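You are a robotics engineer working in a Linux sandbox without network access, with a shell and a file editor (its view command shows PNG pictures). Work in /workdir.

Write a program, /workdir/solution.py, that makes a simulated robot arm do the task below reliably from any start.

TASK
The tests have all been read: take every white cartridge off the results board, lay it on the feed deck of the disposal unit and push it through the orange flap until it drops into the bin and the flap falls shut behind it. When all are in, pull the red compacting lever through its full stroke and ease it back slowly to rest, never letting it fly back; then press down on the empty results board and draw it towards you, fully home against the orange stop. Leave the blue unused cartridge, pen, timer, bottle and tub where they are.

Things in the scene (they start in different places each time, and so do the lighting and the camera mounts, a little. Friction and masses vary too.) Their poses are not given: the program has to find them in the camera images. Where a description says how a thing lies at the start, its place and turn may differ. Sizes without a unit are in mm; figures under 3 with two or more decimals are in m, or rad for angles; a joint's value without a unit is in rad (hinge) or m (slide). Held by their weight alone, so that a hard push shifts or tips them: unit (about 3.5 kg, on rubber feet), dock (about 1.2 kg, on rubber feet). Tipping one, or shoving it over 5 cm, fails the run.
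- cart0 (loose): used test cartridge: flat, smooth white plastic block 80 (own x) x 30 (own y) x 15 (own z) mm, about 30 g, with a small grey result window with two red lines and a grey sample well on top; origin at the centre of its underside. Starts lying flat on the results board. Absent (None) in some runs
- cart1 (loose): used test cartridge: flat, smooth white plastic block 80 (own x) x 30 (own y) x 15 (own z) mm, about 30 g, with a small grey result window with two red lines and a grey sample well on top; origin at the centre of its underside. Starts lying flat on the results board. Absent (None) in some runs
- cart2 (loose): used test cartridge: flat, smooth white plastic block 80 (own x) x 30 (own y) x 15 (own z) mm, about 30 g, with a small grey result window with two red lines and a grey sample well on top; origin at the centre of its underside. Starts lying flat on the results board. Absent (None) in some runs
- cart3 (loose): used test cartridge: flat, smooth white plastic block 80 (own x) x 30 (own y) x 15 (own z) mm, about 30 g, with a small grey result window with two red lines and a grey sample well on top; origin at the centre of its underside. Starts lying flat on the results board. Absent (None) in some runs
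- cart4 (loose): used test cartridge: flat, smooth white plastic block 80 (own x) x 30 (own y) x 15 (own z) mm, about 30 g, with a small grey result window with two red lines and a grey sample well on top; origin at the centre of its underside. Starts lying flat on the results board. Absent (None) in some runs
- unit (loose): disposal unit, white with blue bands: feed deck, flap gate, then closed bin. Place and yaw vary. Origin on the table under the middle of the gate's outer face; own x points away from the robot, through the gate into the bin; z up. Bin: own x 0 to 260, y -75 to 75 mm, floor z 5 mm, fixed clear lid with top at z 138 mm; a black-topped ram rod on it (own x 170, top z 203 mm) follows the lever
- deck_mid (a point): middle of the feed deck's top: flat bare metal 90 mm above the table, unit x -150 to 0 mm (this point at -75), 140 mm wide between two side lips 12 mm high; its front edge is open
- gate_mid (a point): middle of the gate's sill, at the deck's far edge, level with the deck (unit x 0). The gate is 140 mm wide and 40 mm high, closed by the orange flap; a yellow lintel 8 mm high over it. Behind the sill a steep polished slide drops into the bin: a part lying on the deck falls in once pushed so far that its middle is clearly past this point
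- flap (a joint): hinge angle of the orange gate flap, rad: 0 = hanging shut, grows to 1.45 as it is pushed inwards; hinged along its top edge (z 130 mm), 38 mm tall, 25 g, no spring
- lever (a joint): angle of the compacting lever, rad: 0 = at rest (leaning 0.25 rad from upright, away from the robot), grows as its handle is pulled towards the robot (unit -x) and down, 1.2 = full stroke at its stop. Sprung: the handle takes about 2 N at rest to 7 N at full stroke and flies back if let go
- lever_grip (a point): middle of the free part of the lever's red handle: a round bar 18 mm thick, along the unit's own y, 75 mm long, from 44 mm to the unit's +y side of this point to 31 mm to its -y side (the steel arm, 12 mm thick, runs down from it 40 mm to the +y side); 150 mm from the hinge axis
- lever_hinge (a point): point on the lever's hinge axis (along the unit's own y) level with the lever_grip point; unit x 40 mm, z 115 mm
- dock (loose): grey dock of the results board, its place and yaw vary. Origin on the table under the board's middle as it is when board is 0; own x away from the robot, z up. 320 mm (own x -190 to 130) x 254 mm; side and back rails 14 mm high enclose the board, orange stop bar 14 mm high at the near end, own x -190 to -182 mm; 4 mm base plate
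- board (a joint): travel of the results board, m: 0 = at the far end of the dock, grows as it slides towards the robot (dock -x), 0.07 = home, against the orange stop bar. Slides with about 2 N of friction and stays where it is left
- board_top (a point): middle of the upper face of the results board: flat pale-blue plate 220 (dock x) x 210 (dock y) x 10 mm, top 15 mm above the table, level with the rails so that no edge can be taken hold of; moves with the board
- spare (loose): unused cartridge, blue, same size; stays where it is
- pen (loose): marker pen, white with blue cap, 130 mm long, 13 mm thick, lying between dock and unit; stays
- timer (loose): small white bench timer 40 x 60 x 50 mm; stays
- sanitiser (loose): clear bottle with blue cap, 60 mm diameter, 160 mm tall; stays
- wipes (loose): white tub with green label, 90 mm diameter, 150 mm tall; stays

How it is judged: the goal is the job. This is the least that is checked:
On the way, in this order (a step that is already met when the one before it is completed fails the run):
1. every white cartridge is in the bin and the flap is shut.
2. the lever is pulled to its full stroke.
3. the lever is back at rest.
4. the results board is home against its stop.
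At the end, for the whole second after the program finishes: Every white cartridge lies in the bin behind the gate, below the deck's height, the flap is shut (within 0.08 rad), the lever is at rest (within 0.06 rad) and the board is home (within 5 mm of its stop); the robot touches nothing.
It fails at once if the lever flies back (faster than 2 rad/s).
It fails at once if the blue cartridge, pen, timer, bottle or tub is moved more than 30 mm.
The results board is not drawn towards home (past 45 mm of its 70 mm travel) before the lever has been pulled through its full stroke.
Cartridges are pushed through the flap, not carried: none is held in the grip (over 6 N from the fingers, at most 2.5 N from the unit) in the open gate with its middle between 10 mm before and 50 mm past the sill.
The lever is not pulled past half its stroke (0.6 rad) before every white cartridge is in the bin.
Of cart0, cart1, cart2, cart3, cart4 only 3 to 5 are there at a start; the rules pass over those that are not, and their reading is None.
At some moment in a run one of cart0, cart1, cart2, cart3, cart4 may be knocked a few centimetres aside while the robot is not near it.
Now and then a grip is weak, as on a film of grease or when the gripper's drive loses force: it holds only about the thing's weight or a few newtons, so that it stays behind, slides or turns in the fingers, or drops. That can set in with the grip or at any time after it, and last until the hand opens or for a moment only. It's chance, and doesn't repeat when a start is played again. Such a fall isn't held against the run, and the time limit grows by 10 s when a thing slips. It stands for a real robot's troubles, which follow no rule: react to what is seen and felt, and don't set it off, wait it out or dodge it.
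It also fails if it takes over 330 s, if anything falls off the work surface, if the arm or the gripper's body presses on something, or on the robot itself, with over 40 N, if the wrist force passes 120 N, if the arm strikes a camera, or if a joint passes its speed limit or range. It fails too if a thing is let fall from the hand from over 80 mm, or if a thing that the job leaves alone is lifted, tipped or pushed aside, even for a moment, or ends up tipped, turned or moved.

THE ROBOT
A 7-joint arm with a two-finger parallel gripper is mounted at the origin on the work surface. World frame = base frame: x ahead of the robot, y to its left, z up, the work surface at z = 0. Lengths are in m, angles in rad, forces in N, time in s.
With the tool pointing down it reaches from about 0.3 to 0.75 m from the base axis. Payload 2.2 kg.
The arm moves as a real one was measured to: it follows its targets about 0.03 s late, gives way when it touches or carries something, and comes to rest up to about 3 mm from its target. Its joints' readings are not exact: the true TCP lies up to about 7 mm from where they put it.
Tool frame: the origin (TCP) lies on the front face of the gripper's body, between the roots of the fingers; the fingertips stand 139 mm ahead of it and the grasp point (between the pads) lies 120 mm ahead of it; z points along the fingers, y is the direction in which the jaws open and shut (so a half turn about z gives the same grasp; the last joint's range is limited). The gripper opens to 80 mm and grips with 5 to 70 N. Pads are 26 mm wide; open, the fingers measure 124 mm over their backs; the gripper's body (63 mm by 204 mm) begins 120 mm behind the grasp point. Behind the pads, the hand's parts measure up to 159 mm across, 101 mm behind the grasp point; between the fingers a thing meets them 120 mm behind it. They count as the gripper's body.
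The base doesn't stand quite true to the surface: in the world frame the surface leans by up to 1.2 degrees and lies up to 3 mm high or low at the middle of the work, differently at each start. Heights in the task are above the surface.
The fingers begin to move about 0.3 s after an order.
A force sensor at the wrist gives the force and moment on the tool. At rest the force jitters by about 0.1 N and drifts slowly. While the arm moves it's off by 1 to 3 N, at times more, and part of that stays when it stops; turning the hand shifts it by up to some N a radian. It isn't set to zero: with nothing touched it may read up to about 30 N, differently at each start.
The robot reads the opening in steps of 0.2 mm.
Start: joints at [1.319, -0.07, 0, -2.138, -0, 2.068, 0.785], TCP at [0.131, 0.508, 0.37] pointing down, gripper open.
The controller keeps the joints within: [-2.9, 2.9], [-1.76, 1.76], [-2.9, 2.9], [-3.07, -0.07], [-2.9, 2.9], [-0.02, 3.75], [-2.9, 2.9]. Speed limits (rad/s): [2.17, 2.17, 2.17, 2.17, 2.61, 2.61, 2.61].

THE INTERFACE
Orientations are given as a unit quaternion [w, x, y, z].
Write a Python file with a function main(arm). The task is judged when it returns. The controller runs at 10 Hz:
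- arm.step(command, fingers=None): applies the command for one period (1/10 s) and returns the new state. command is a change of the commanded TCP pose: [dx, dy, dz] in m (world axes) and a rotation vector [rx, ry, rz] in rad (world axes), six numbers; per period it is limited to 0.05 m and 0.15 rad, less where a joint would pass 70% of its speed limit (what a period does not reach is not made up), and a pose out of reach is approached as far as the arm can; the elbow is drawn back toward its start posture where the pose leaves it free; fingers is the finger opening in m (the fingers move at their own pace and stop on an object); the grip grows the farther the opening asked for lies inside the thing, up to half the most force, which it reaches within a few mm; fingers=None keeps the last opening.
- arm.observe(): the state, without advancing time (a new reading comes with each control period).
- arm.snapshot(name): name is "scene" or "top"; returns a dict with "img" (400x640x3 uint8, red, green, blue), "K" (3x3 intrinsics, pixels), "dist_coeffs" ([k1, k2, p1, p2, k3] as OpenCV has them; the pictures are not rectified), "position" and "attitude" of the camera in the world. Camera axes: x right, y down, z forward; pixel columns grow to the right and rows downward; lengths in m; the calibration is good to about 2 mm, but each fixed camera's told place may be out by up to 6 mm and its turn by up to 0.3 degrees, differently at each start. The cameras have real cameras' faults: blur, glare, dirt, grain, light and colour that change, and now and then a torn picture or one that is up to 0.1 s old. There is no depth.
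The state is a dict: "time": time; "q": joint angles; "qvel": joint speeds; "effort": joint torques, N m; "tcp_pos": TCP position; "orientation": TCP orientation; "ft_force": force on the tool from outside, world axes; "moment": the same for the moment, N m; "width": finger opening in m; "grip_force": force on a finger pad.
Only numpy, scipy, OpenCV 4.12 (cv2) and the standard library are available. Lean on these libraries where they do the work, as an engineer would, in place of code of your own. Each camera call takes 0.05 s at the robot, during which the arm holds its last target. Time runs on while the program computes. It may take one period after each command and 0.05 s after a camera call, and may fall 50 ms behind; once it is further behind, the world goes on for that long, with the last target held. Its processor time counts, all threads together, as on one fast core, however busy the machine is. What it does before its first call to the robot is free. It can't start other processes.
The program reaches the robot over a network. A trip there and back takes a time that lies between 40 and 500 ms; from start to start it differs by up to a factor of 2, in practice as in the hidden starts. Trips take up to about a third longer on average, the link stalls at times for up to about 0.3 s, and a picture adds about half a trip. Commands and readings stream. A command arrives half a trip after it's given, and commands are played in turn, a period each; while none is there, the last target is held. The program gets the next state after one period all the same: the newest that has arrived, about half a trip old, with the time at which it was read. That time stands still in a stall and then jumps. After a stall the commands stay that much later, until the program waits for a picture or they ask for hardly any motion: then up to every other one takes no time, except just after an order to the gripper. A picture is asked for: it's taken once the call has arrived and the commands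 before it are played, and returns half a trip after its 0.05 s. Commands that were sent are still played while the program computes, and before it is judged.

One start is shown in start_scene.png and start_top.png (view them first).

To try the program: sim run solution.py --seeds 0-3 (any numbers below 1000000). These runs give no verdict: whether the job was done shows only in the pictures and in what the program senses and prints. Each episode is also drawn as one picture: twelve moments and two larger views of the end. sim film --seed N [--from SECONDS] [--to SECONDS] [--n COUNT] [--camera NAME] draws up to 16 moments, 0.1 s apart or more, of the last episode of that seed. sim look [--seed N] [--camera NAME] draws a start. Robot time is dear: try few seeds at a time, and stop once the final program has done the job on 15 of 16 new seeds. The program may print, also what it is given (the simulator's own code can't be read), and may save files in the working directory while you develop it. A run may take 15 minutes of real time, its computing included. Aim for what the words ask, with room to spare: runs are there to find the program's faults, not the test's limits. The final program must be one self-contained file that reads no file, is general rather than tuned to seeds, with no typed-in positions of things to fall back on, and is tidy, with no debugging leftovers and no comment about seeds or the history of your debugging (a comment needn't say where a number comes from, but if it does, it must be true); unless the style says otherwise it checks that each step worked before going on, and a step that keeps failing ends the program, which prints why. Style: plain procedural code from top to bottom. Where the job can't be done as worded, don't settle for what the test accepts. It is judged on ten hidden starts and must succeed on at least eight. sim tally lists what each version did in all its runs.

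View /workdir/start_scene.png

View /workdir/start_top.png

```bash
cd /workdir; ls -la; sim --help; sim run --help; sim look --help; sim film --help; nproc; python3 -V; python3 -c "import matplotlib; print(1)"
```

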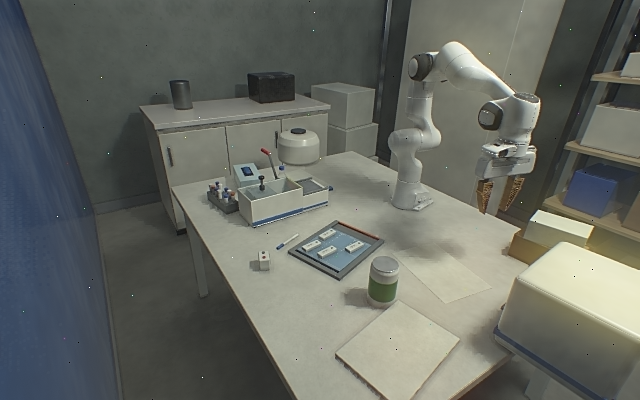

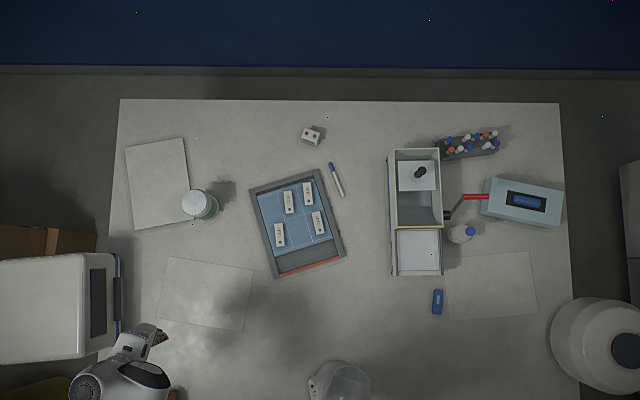

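```text
total 556
drwxr-xr-x  3 agent agent   4096 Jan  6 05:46 .
drwxr-xr-x 23 root  root    4096 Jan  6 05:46 ..
drwxr-xr-x  2 agent agent   4096 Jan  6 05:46 pics
-rw-r--r--  1 agent agent 293590 Jan  1  1970 start_scene.png
-rw-r--r--  1 agent agent 262069 Jan  1  1970 start_top.png
usage: sim [-h] {run,look,film,tally} ...

positional arguments:
  {run,look,film,tally}

options:
  -h, --help            show this help message and exit
usage: sim run [-h] [--seeds SEEDS] [--film] program

positional arguments:
  program

options:
  -h, --help     show this help message and exit
  --seeds SEEDS
  --film
usage: sim look [-h] [--seed SEED] [--camera CAMERA]

options:
  -h, --help       show this help message and exit
  --seed SEED
  --camera CAMERA
usage: sim film [-h] [--seed SEED] [--from START] [--to STOP] [--n N]
                [--camera CAMERA]

options:
  -h, --help       show this help message and exit
  --seed SEED
  --from START
  --to STOP
  --n N
  --camera CAMERA
4
Python 3.13.15
Traceback (most recent call last):
  File "<string>", line 1, in <module>
    import matplotlib; print(1)
    ^^^^^^^^^^^^^^^^^
ModuleNotFoundError: No module named 'matplotlib'
```

```bash
cd /workdir; ls pics; sim tally; for s in 0 1 2; do sim look --seed $s; done; sim look --seed 0 --camera top; ls pics; python3 -c "import cv2,scipy,numpy; print(cv2.__version__,scipy.__version__,numpy.__version__)"
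```

```bash
cd /workdir; python3 -c "
import cv2
a=cv2.imread('start_top.png')[110:330,230:530];b=cv2.imread('start_scene.png')[135:300,190:415]
cv2.imwrite('pics/z1.png',cv2.resize(a,None,fx=4.5,fy=4.5,interpolation=cv2.INTER_CUBIC))
cv2.imwrite('pics/z2.png',cv2.resize(b,None,fx=6,fy=6,interpolation=cv2.INTER_CUBIC))"
```

View /workdir/pics/z1.png

View /workdir/pics/z2.png

```text
no runs yet
picture: /workdir/pics/look_1.png
picture: /workdir/pics/look_2.png
picture: /workdir/pics/look_3.png
picture: /workdir/pics/look_4.png
look_1.png
look_2.png
look_3.png
look_4.png
4.12.0 1.16.1 2.3.5
```

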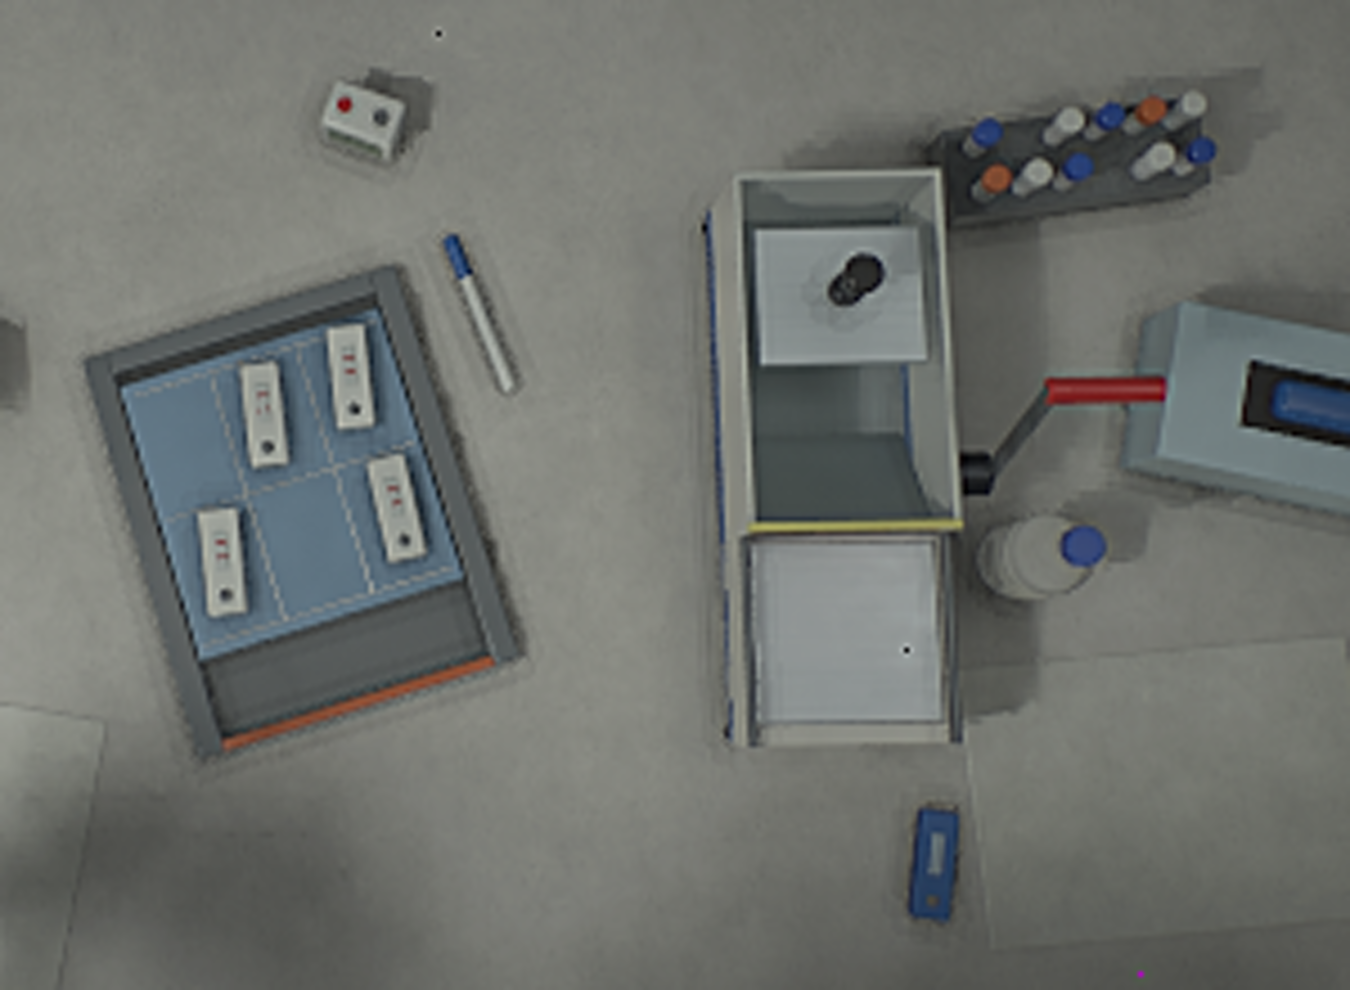

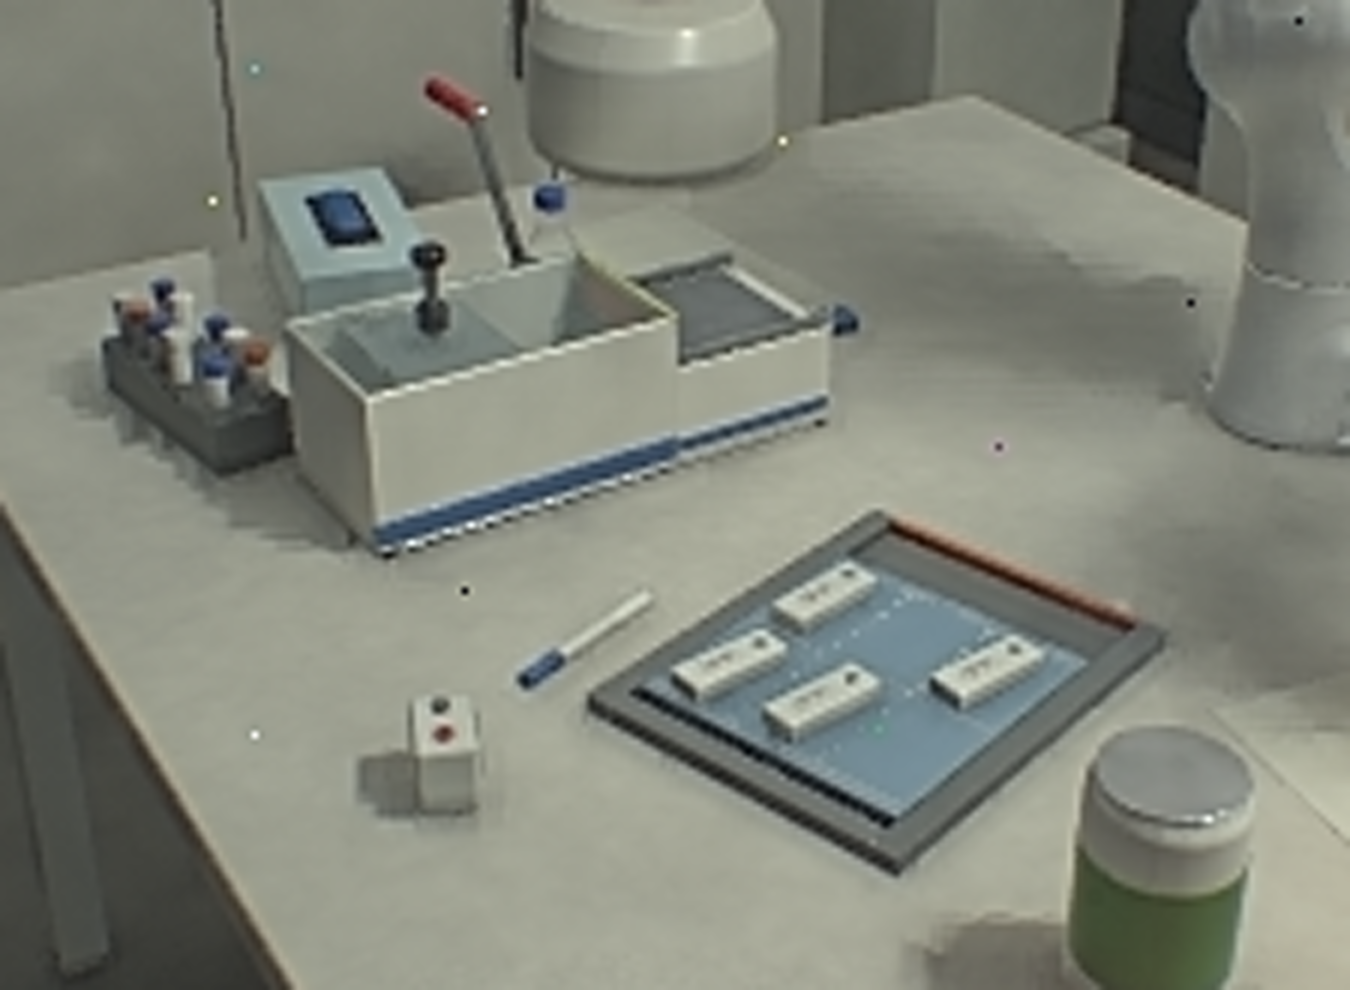

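View /workdir/pics/look_1.png

View /workdir/pics/look_4.png

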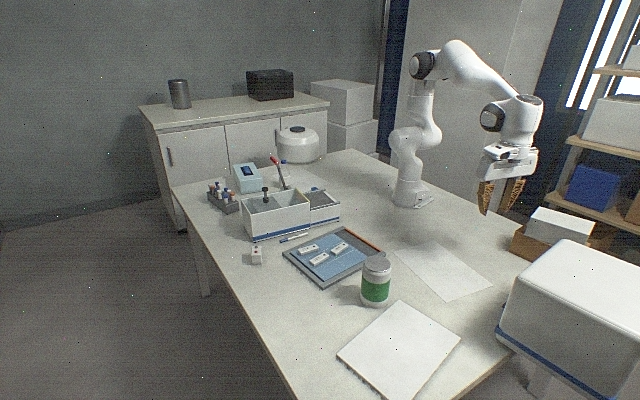

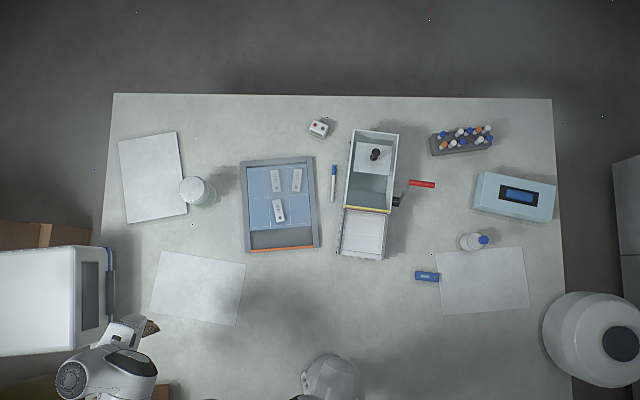

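```bash
cd /workdir; mkdir -p data; cat > grab.py <<'E'
import pickle, os, time, numpy as np
def main(arm):
    s=arm.observe()
    d={'state':s,'top':[arm.snapshot('top') for _ in range(3)],'scene':[arm.snapshot('scene') for _ in range(3)]}
    tag='%08d'%(abs(int(d['top'][0]['position'][0]*1e9))%10**8)
    pickle.dump(d,open('data/g_%s.pkl'%tag,'wb'))
    print(tag, arm.observe()['time'])
E
time sim run grab.py --seeds 0-23; ls data
```

```text
seed 0: ran (2.03 s)
  peaks (forces smoothed over 0.04 s; joint_speed as a share of its limit): {'wrist_N': 0.03, 'joint_speed': 0.0}
  printed:
    65577402 0.7083
seed 1: ran (2.02 s)
  peaks (forces smoothed over 0.04 s; joint_speed as a share of its limit): {'wrist_N': 0.03, 'joint_speed': 0.0}
  printed:
    88623762 0.7
seed 2: ran (2.16 s)
  peaks (forces smoothed over 0.04 s; joint_speed as a share of its limit): {'wrist_N': 0.02, 'joint_speed': 0.0}
  printed:
    57085826 0.8333
seed 3: ran (2.16 s)
  peaks (forces smoothed over 0.04 s; joint_speed as a share of its limit): {'wrist_N': 0.03, 'joint_speed': 0.0}
  printed:
    61537813 0.8333
seed 4: ran (2.02 s)
  peaks (forces smoothed over 0.04 s; joint_speed as a share of its limit): {'wrist_N': 0.03, 'joint_speed': 0.0}
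  printed:
    98577215 0.7083
seed 5: ran (2.36 s)
  peaks (forces smoothed over 0.04 s; joint_speed as a share of its limit): {'wrist_N': 0.02, 'joint_speed': 0.0}
  printed:
    68815988 1.0333
seed 6: ran (2.05 s)
  peaks (forces smoothed over 0.04 s; joint_speed as a share of its limit): {'wrist_N': 0.02, 'joint_speed': 0.0}
  printed:
    80883726 0.725
seed 7: ran (2.09 s)
  peaks (forces smoothed over 0.04 s; joint_speed as a share of its limit): {'wrist_N': 0.03, 'joint_speed': 0.0}
  printed:
    35526225 0.7667
seed 8: ran (2.24 s)
  peaks (forces smoothed over 0.04 s; joint_speed as a share of its limit): {'wrist_N': 0.02, 'joint_speed': 0.0}
  printed:
    74802153 0.9083
seed 9: ran (2.13 s)
  peaks (forces smoothed over 0.04 s; joint_speed as a share of its limit): {'wrist_N': 0.04, 'joint_speed': 0.0}
  printed:
    99026303 0.8083
seed 10: ran (2.0 s)
  peaks (forces smoothed over 0.04 s; joint_speed as a share of its limit): {'wrist_N': 0.02, 'joint_speed': 0.0}
  printed:
    80926316 0.675
seed 11: ran (2.15 s)
  peaks (forces smoothed over 0.04 s; joint_speed as a share of its limit): {'wrist_N': 0.03, 'joint_speed': 0.0}
  printed:
    64172872 0.825
seed 12: ran (2.07 s)
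  peaks (forces smoothed over 0.04 s; joint_speed as a share of its limit): {'wrist_N': 0.02, 'joint_speed': 0.0}
  printed:
    53472673 0.75
seed 13: ran (2.28 s)
  peaks (forces smoothed over 0.04 s; joint_speed as a share of its limit): {'wrist_N': 0.02, 'joint_speed': 0.0}
  printed:
    05821710 0.9417
seed 14: ran (2.22 s)
  peaks (forces smoothed over 0.04 s; joint_speed as a share of its limit): {'wrist_N': 0.03, 'joint_speed': 0.0}
  printed:
    80079369 0.8667
seed 15: ran (2.0 s)
  peaks (forces smoothed over 0.04 s; joint_speed as a share of its limit): {'wrist_N': 0.04, 'joint_speed': 0.0}
  printed:
    88787438 0.675
seed 16: ran (2.01 s)
  peaks (forces smoothed over 0.04 s; joint_speed as a share of its limit): {'wrist_N': 0.02, 'joint_speed': 0.0}
  printed:
    55766967 0.6917
seed 17: ran (2.06 s)
  peaks (forces smoothed over 0.04 s; joint_speed as a share of its limit): {'wrist_N': 0.03, 'joint_speed': 0.0}
  printed:
    62089295 0.7333
seed 18: ran (2.07 s)
  peaks (forces smoothed over 0.04 s; joint_speed as a share of its limit): {'wrist_N': 0.02, 'joint_speed': 0.0}
  printed:
    70692290 0.7583
seed 19: ran (2.16 s)
  peaks (forces smoothed over 0.04 s; joint_speed as a share of its limit): {'wrist_N': 0.02, 'joint_speed': 0.0}
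  printed:
    69229214 0.8333
seed 20: ran (2.17 s)
  peaks (forces smoothed over 0.04 s; joint_speed as a share of its limit): {'wrist_N': 0.02, 'joint_speed': 0.0}
  printed:
    45739683 0.8417
seed 21: ran (2.13 s)
  peaks (forces smoothed over 0.04 s; joint_speed as a share of its limit): {'wrist_N': 0.02, 'joint_speed': 0.0}
  printed:
    17444465 0.8083
seed 22: ran (2.33 s)
  peaks (forces smoothed over 0.04 s; joint_speed as a share of its limit): {'wrist_N': 0.03, 'joint_speed': 0.0}
  printed:
    71415391 0.9917
seed 23: ran (2.11 s)
  peaks (forces smoothed over 0.04 s; joint_speed as a share of its limit): {'wrist_N': 0.03, 'joint_speed': 0.0}
  printed:
    61027308 0.775
24 run
g_05821710.pkl
g_17444465.pkl
g_35526225.pkl
g_45739683.pkl
g_53472673.pkl
g_55766967.pkl
g_57085826.pkl
g_61027308.pkl
g_61537813.pkl
g_62089295.pkl
g_64172872.pkl
g_65577402.pkl
g_68815988.pkl
g_69229214.pkl
g_70692290.pkl
g_71415391.pkl
g_74802153.pkl
g_80079369.pkl
g_80883726.pkl
g_80926316.pkl
g_88623762.pkl
g_88787438.pkl
g_98577215.pkl
g_99026303.pkl

real	0m57.780s
user	0m0.041s
sys	0m0.009s
```

```bash
cd /workdir; i=0; for t in 65577402 88623762 57085826 61537813 98577215 68815988 80883726 35526225 74802153 99026303 80926316 64172872 53472673 05821710 80079369 88787438 55766967 62089295 70692290 69229214 45739683 17444465 71415391 61027308; do mv data/g_$t.pkl data/s$i.pkl; i=$((i+1)); done
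cat > v1.py <<'E'
import pickle,cv2,numpy as np
np.set_printoptions(precision=4,suppress=True)
D=[pickle.load(open(f'data/s{i}.pkl','rb')) for i in range(24)]
print(D[0]['state'])
for d in D[:3]:
  for c in ('top','scene'): print({k:v for k,v in d[c][0].items() if k!='img'})
for n in range(2):
  T=[cv2.resize(np.asarray(d['top'][0]['img'])[90:330,160:540,::-1],None,fx=1.7,fy=1.7,interpolation=cv2.INTER_CUBIC) for d in D[n*12:n*12+12]]
  cv2.imwrite(f'pics/m{n}.png',np.vstack([np.hstack(T[i*3:i*3+3]) for i in range(4)]))
E
python3 v1.py
```

View /workdir/pics/m0.png

View /workdir/pics/m1.png

```text
{'time': 0.0, 'q': array([ 1.3188, -0.0711,  0.    , -2.1408,  0.    ,  2.068 ,  0.785 ]), 'qvel': array([-0.001 , -0.0005, -0.0009,  0.0001,  0.0006,  0.0011,  0.0002]), 'effort': array([  0.0149, -28.6371,  -0.058 ,  23.5865,   0.547 ,   2.6777,
         0.0812]), 'tcp_pos': array([0.1307, 0.5077, 0.3696]), 'orientation': array([ 0.0005,  0.7904,  0.6126, -0.0007]), 'ft_force': array([  3.8139,   7.3786, -12.3622]), 'moment': array([ 0.191 , -0.2335, -0.0816]), 'grip_force': 0.0, 'width': 0.080442}
{'K': array([[425.57 ,   0.   , 319.635],
       [  0.   , 425.57 , 199.67 ],
       [  0.   ,   0.   ,   1.   ]]), 'dist_coeffs': array([0., 0., 0., 0., 0.]), 'position': array([0.3656, 0.0209, 1.4808]), 'attitude': array([-0.0567,  0.7087, -0.7015,  0.0487])}
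{'K': array([[341.5 ,   0.  , 317.25],
       [  0.  , 341.5 , 204.75],
       [  0.  ,   0.  ,   1.  ]]), 'dist_coeffs': array([0.05, 0.  , 0.  , 0.  , 0.  ]), 'position': array([1.2151, 1.0481, 0.8357]), 'attitude': array([-0.1479,  0.2389,  0.8289, -0.4838])}
{'K': array([[425.57 ,   0.   , 319.635],
       [  0.   , 425.57 , 199.67 ],
       [  0.   ,   0.   ,   1.   ]]), 'dist_coeffs': array([0., 0., 0., 0., 0.]), 'position': array([0.3886, 0.0597, 1.4631]), 'attitude': array([-0.0405,  0.7111, -0.6997,  0.0564])}
{'K': array([[341.5 ,   0.  , 317.25],
       [  0.  , 341.5 , 204.75],
       [  0.  ,   0.  ,   1.  ]]), 'dist_coeffs': array([0.05, 0.  , 0.  , 0.  , 0.  ]), 'position': array([1.2125, 1.079 , 0.8106]), 'attitude': array([-0.1351,  0.2329,  0.8275, -0.4926])}
{'K': array([[425.57 ,   0.   , 319.635],
       [  0.   , 425.57 , 199.67 ],
       [  0.   ,   0.   ,   1.   ]]), 'dist_coeffs': array([0., 0., 0., 0., 0.]), 'position': array([0.3571, 0.0091, 1.4597]), 'attitude': array([ 0.0681, -0.7047,  0.7051, -0.0394])}
{'K': array([[341.5 ,   0.  , 317.25],
       [  0.  , 341.5 , 204.75],
       [  0.  ,   0.  ,   1.  ]]), 'dist_coeffs': array([0.05, 0.  , 0.  , 0.  , 0.  ]), 'position': array([1.1844, 1.0721, 0.8325]), 'attitude': array([-0.1426,  0.2213,  0.832 , -0.4883])}
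```

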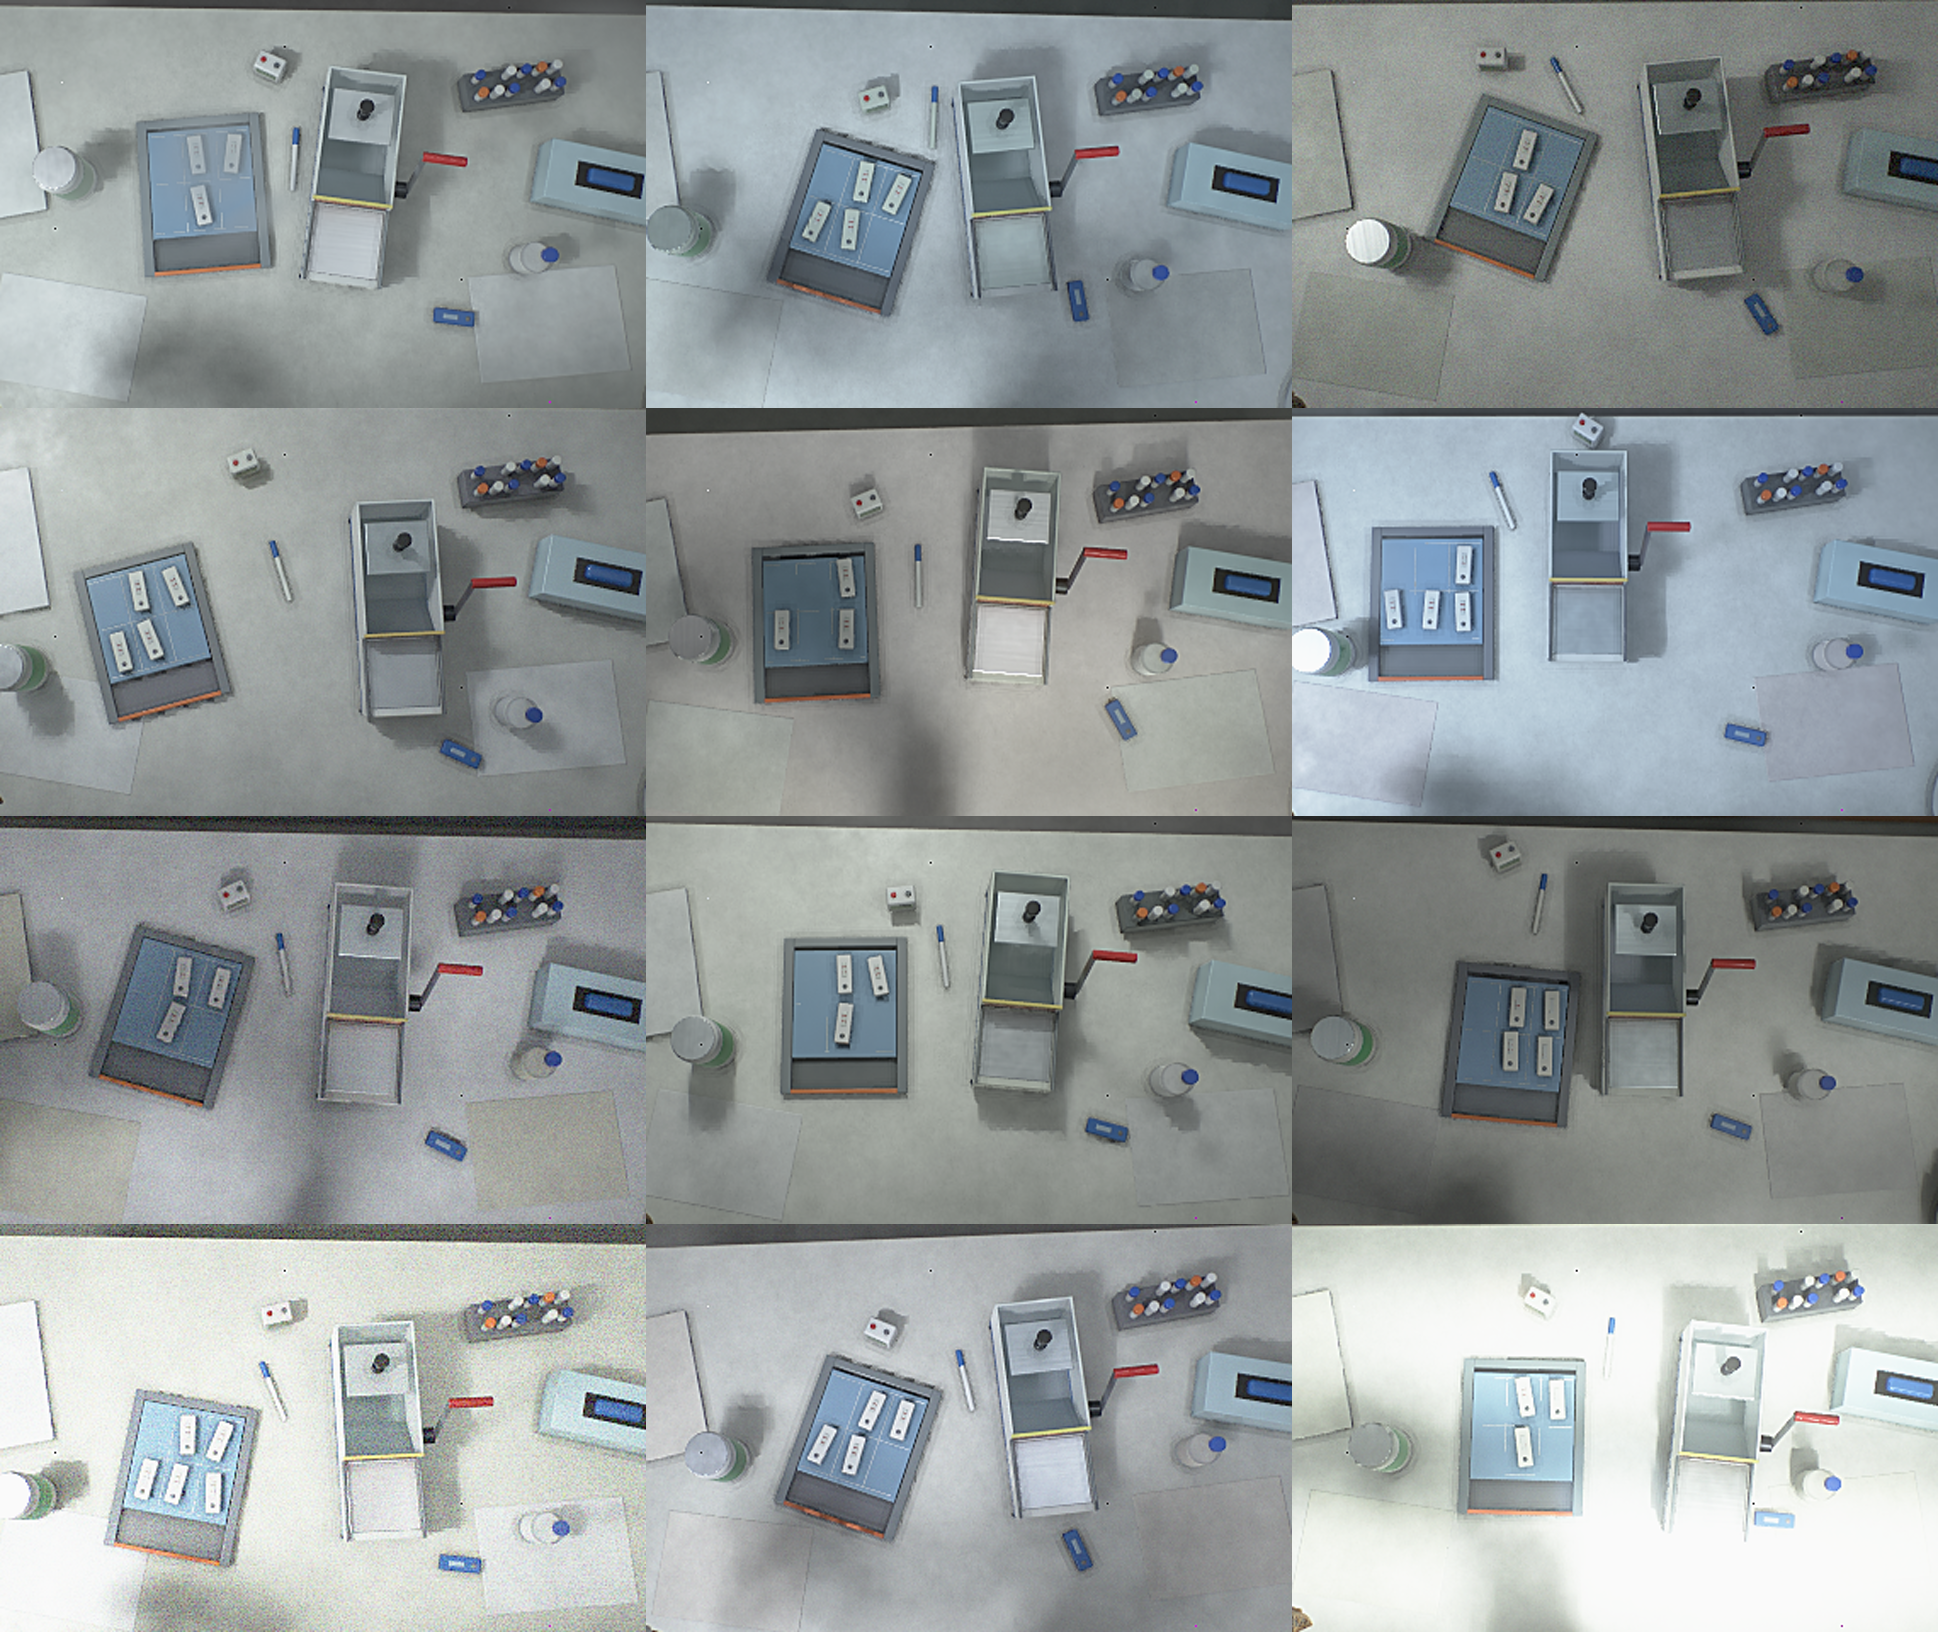

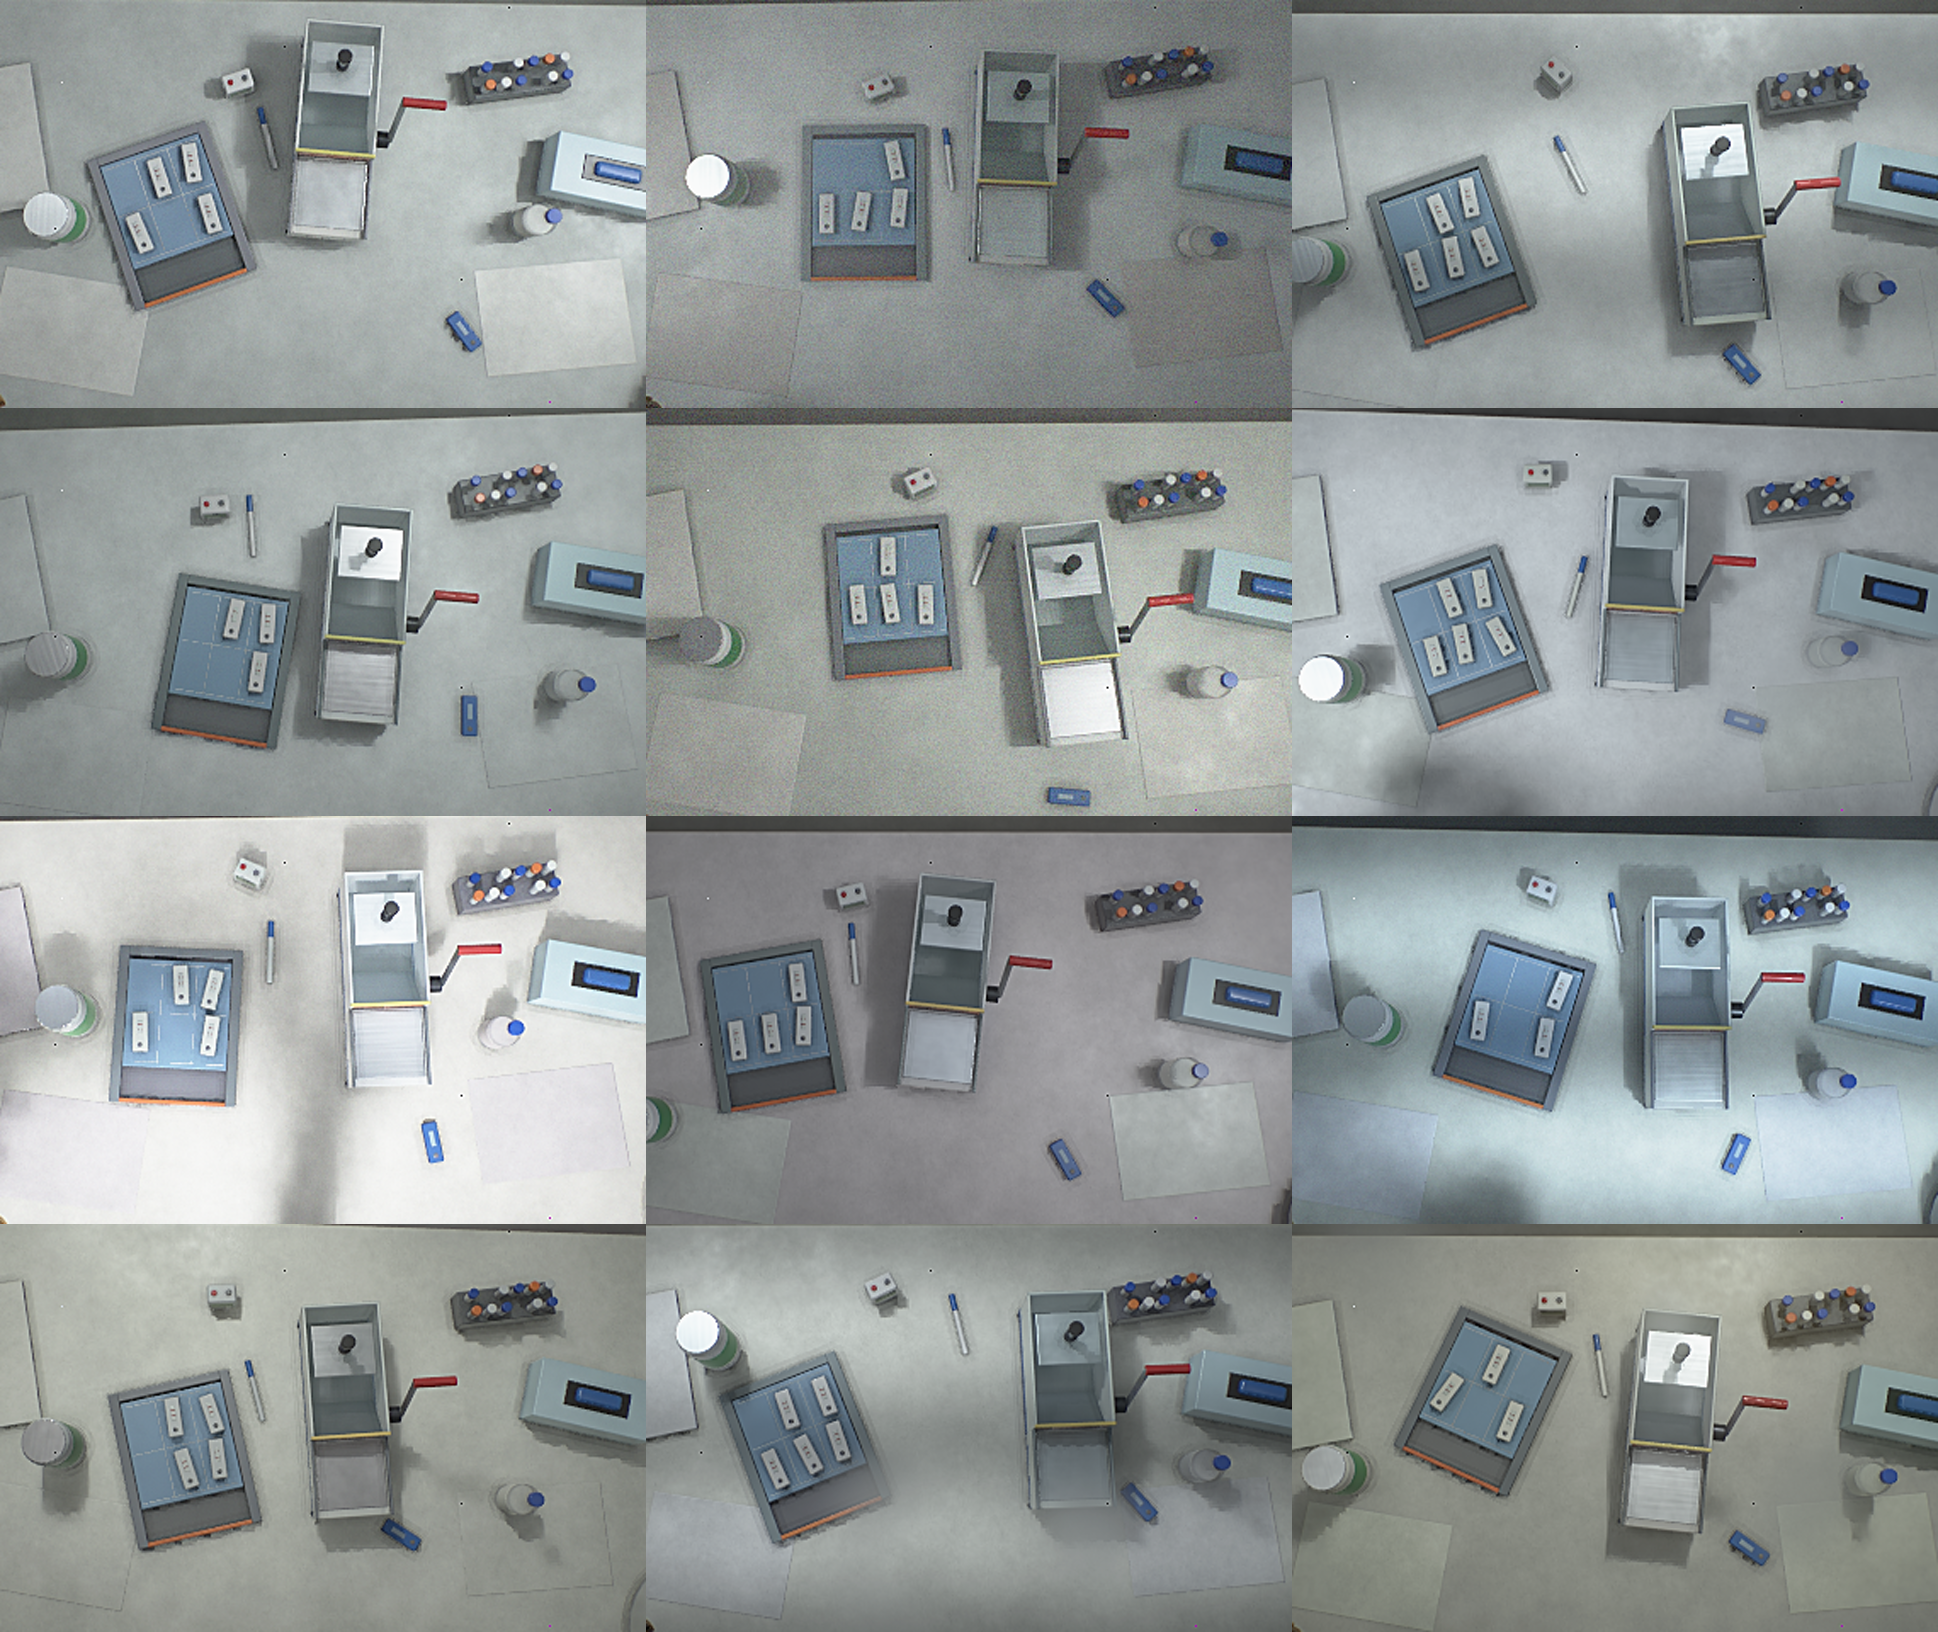

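```bash
cd /workdir; cat > v2.py <<'E'
import pickle,cv2,numpy as np
from scipy.spatial.transform import Rotation as Ro
np.set_printoptions(precision=4,suppress=True)
D=[pickle.load(open(f'data/s{i}.pkl','rb')) for i in range(24)]
T=[cv2.resize(np.mean([s['img'] for s in D[i]['scene']],0).astype(np.uint8)[120:225,460:550,::-1],None,fx=6,fy=6,interpolation=cv2.INTER_CUBIC) for i in (1,5,7)]
cv2.imwrite('pics/z1.png',np.hstack(T))
T=[cv2.resize(np.mean([s['img'] for s in D[i]['scene']],0).astype(np.uint8)[140:300,210:420,::-1],None,fx=2.2,fy=2.2,interpolation=cv2.INTER_CUBIC) for i in range(12)]
cv2.imwrite('pics/z2.png',np.vstack([np.hstack(T[i*4:i*4+4]) for i in range(3)]))
for d in D[:12]:
  print([np.mean(s['img'][100:300,200:500],(0,1)).round(1) for s in d['top']], np.std(d['top'][0]['img'].astype(float)-d['top'][1]['img']).round(1))
E
python3 v2.py; ls pics data/run 2>/dev/null | head -50
```

View /workdir/pics/z1.png

View /workdir/pics/z2.png

```text
[array([145.7, 154.1, 154.8]), array([145.7, 154.1, 154.8]), array([145.7, 154.1, 154.8])] 0.5
[array([135.1, 147.7, 155.1]), array([135.5, 148.3, 155.7]), array([133.1, 145.6, 152.9])] 1.0
[array([118.4, 123.5, 120.7]), array([117.6, 122.7, 119.9]), array([118.5, 123.6, 120.8])] 9.5
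[array([138.9, 145.3, 145.8]), array([138.9, 145.3, 145.8]), array([138. , 144.3, 144.9])] 3.3
[array([135.7, 138. , 135.5]), array([137.8, 140.1, 137.6]), array([138.2, 140.5, 138. ])] 2.1
[array([151.6, 167.9, 182.6]), array([151.6, 167.9, 182.6]), array([153.2, 169.6, 184.3])] 0.5
[array([134.5, 138.4, 141.8]), array([133.5, 137.4, 140.8]), array([135.4, 139.2, 142.7])] 13.4
[array([141.8, 148.2, 144.1]), array([141.1, 147.4, 143.4]), array([141.8, 148.1, 144.1])] 0.7
[array([111.5, 115.7, 113.1]), array([109. , 113.2, 110.6]), array([109.4, 113.6, 110.9])] 7.6
[array([207.2, 212.3, 208.3]), array([207.6, 212.7, 208.8]), array([206.9, 212.1, 208.1])] 20.7
[array([155.2, 160.7, 165.4]), array([155.4, 161. , 165.6]), array([150.5, 155.9, 160.5])] 3.5
[array([218. , 223.7, 220.6]), array([211.2, 217.5, 213.4]), array([211.4, 217.7, 213.7])] 16.3
pics:
look_1.png
look_2.png
look_3.png
look_4.png
m0.png
m1.png
z1.png
z2.png
```

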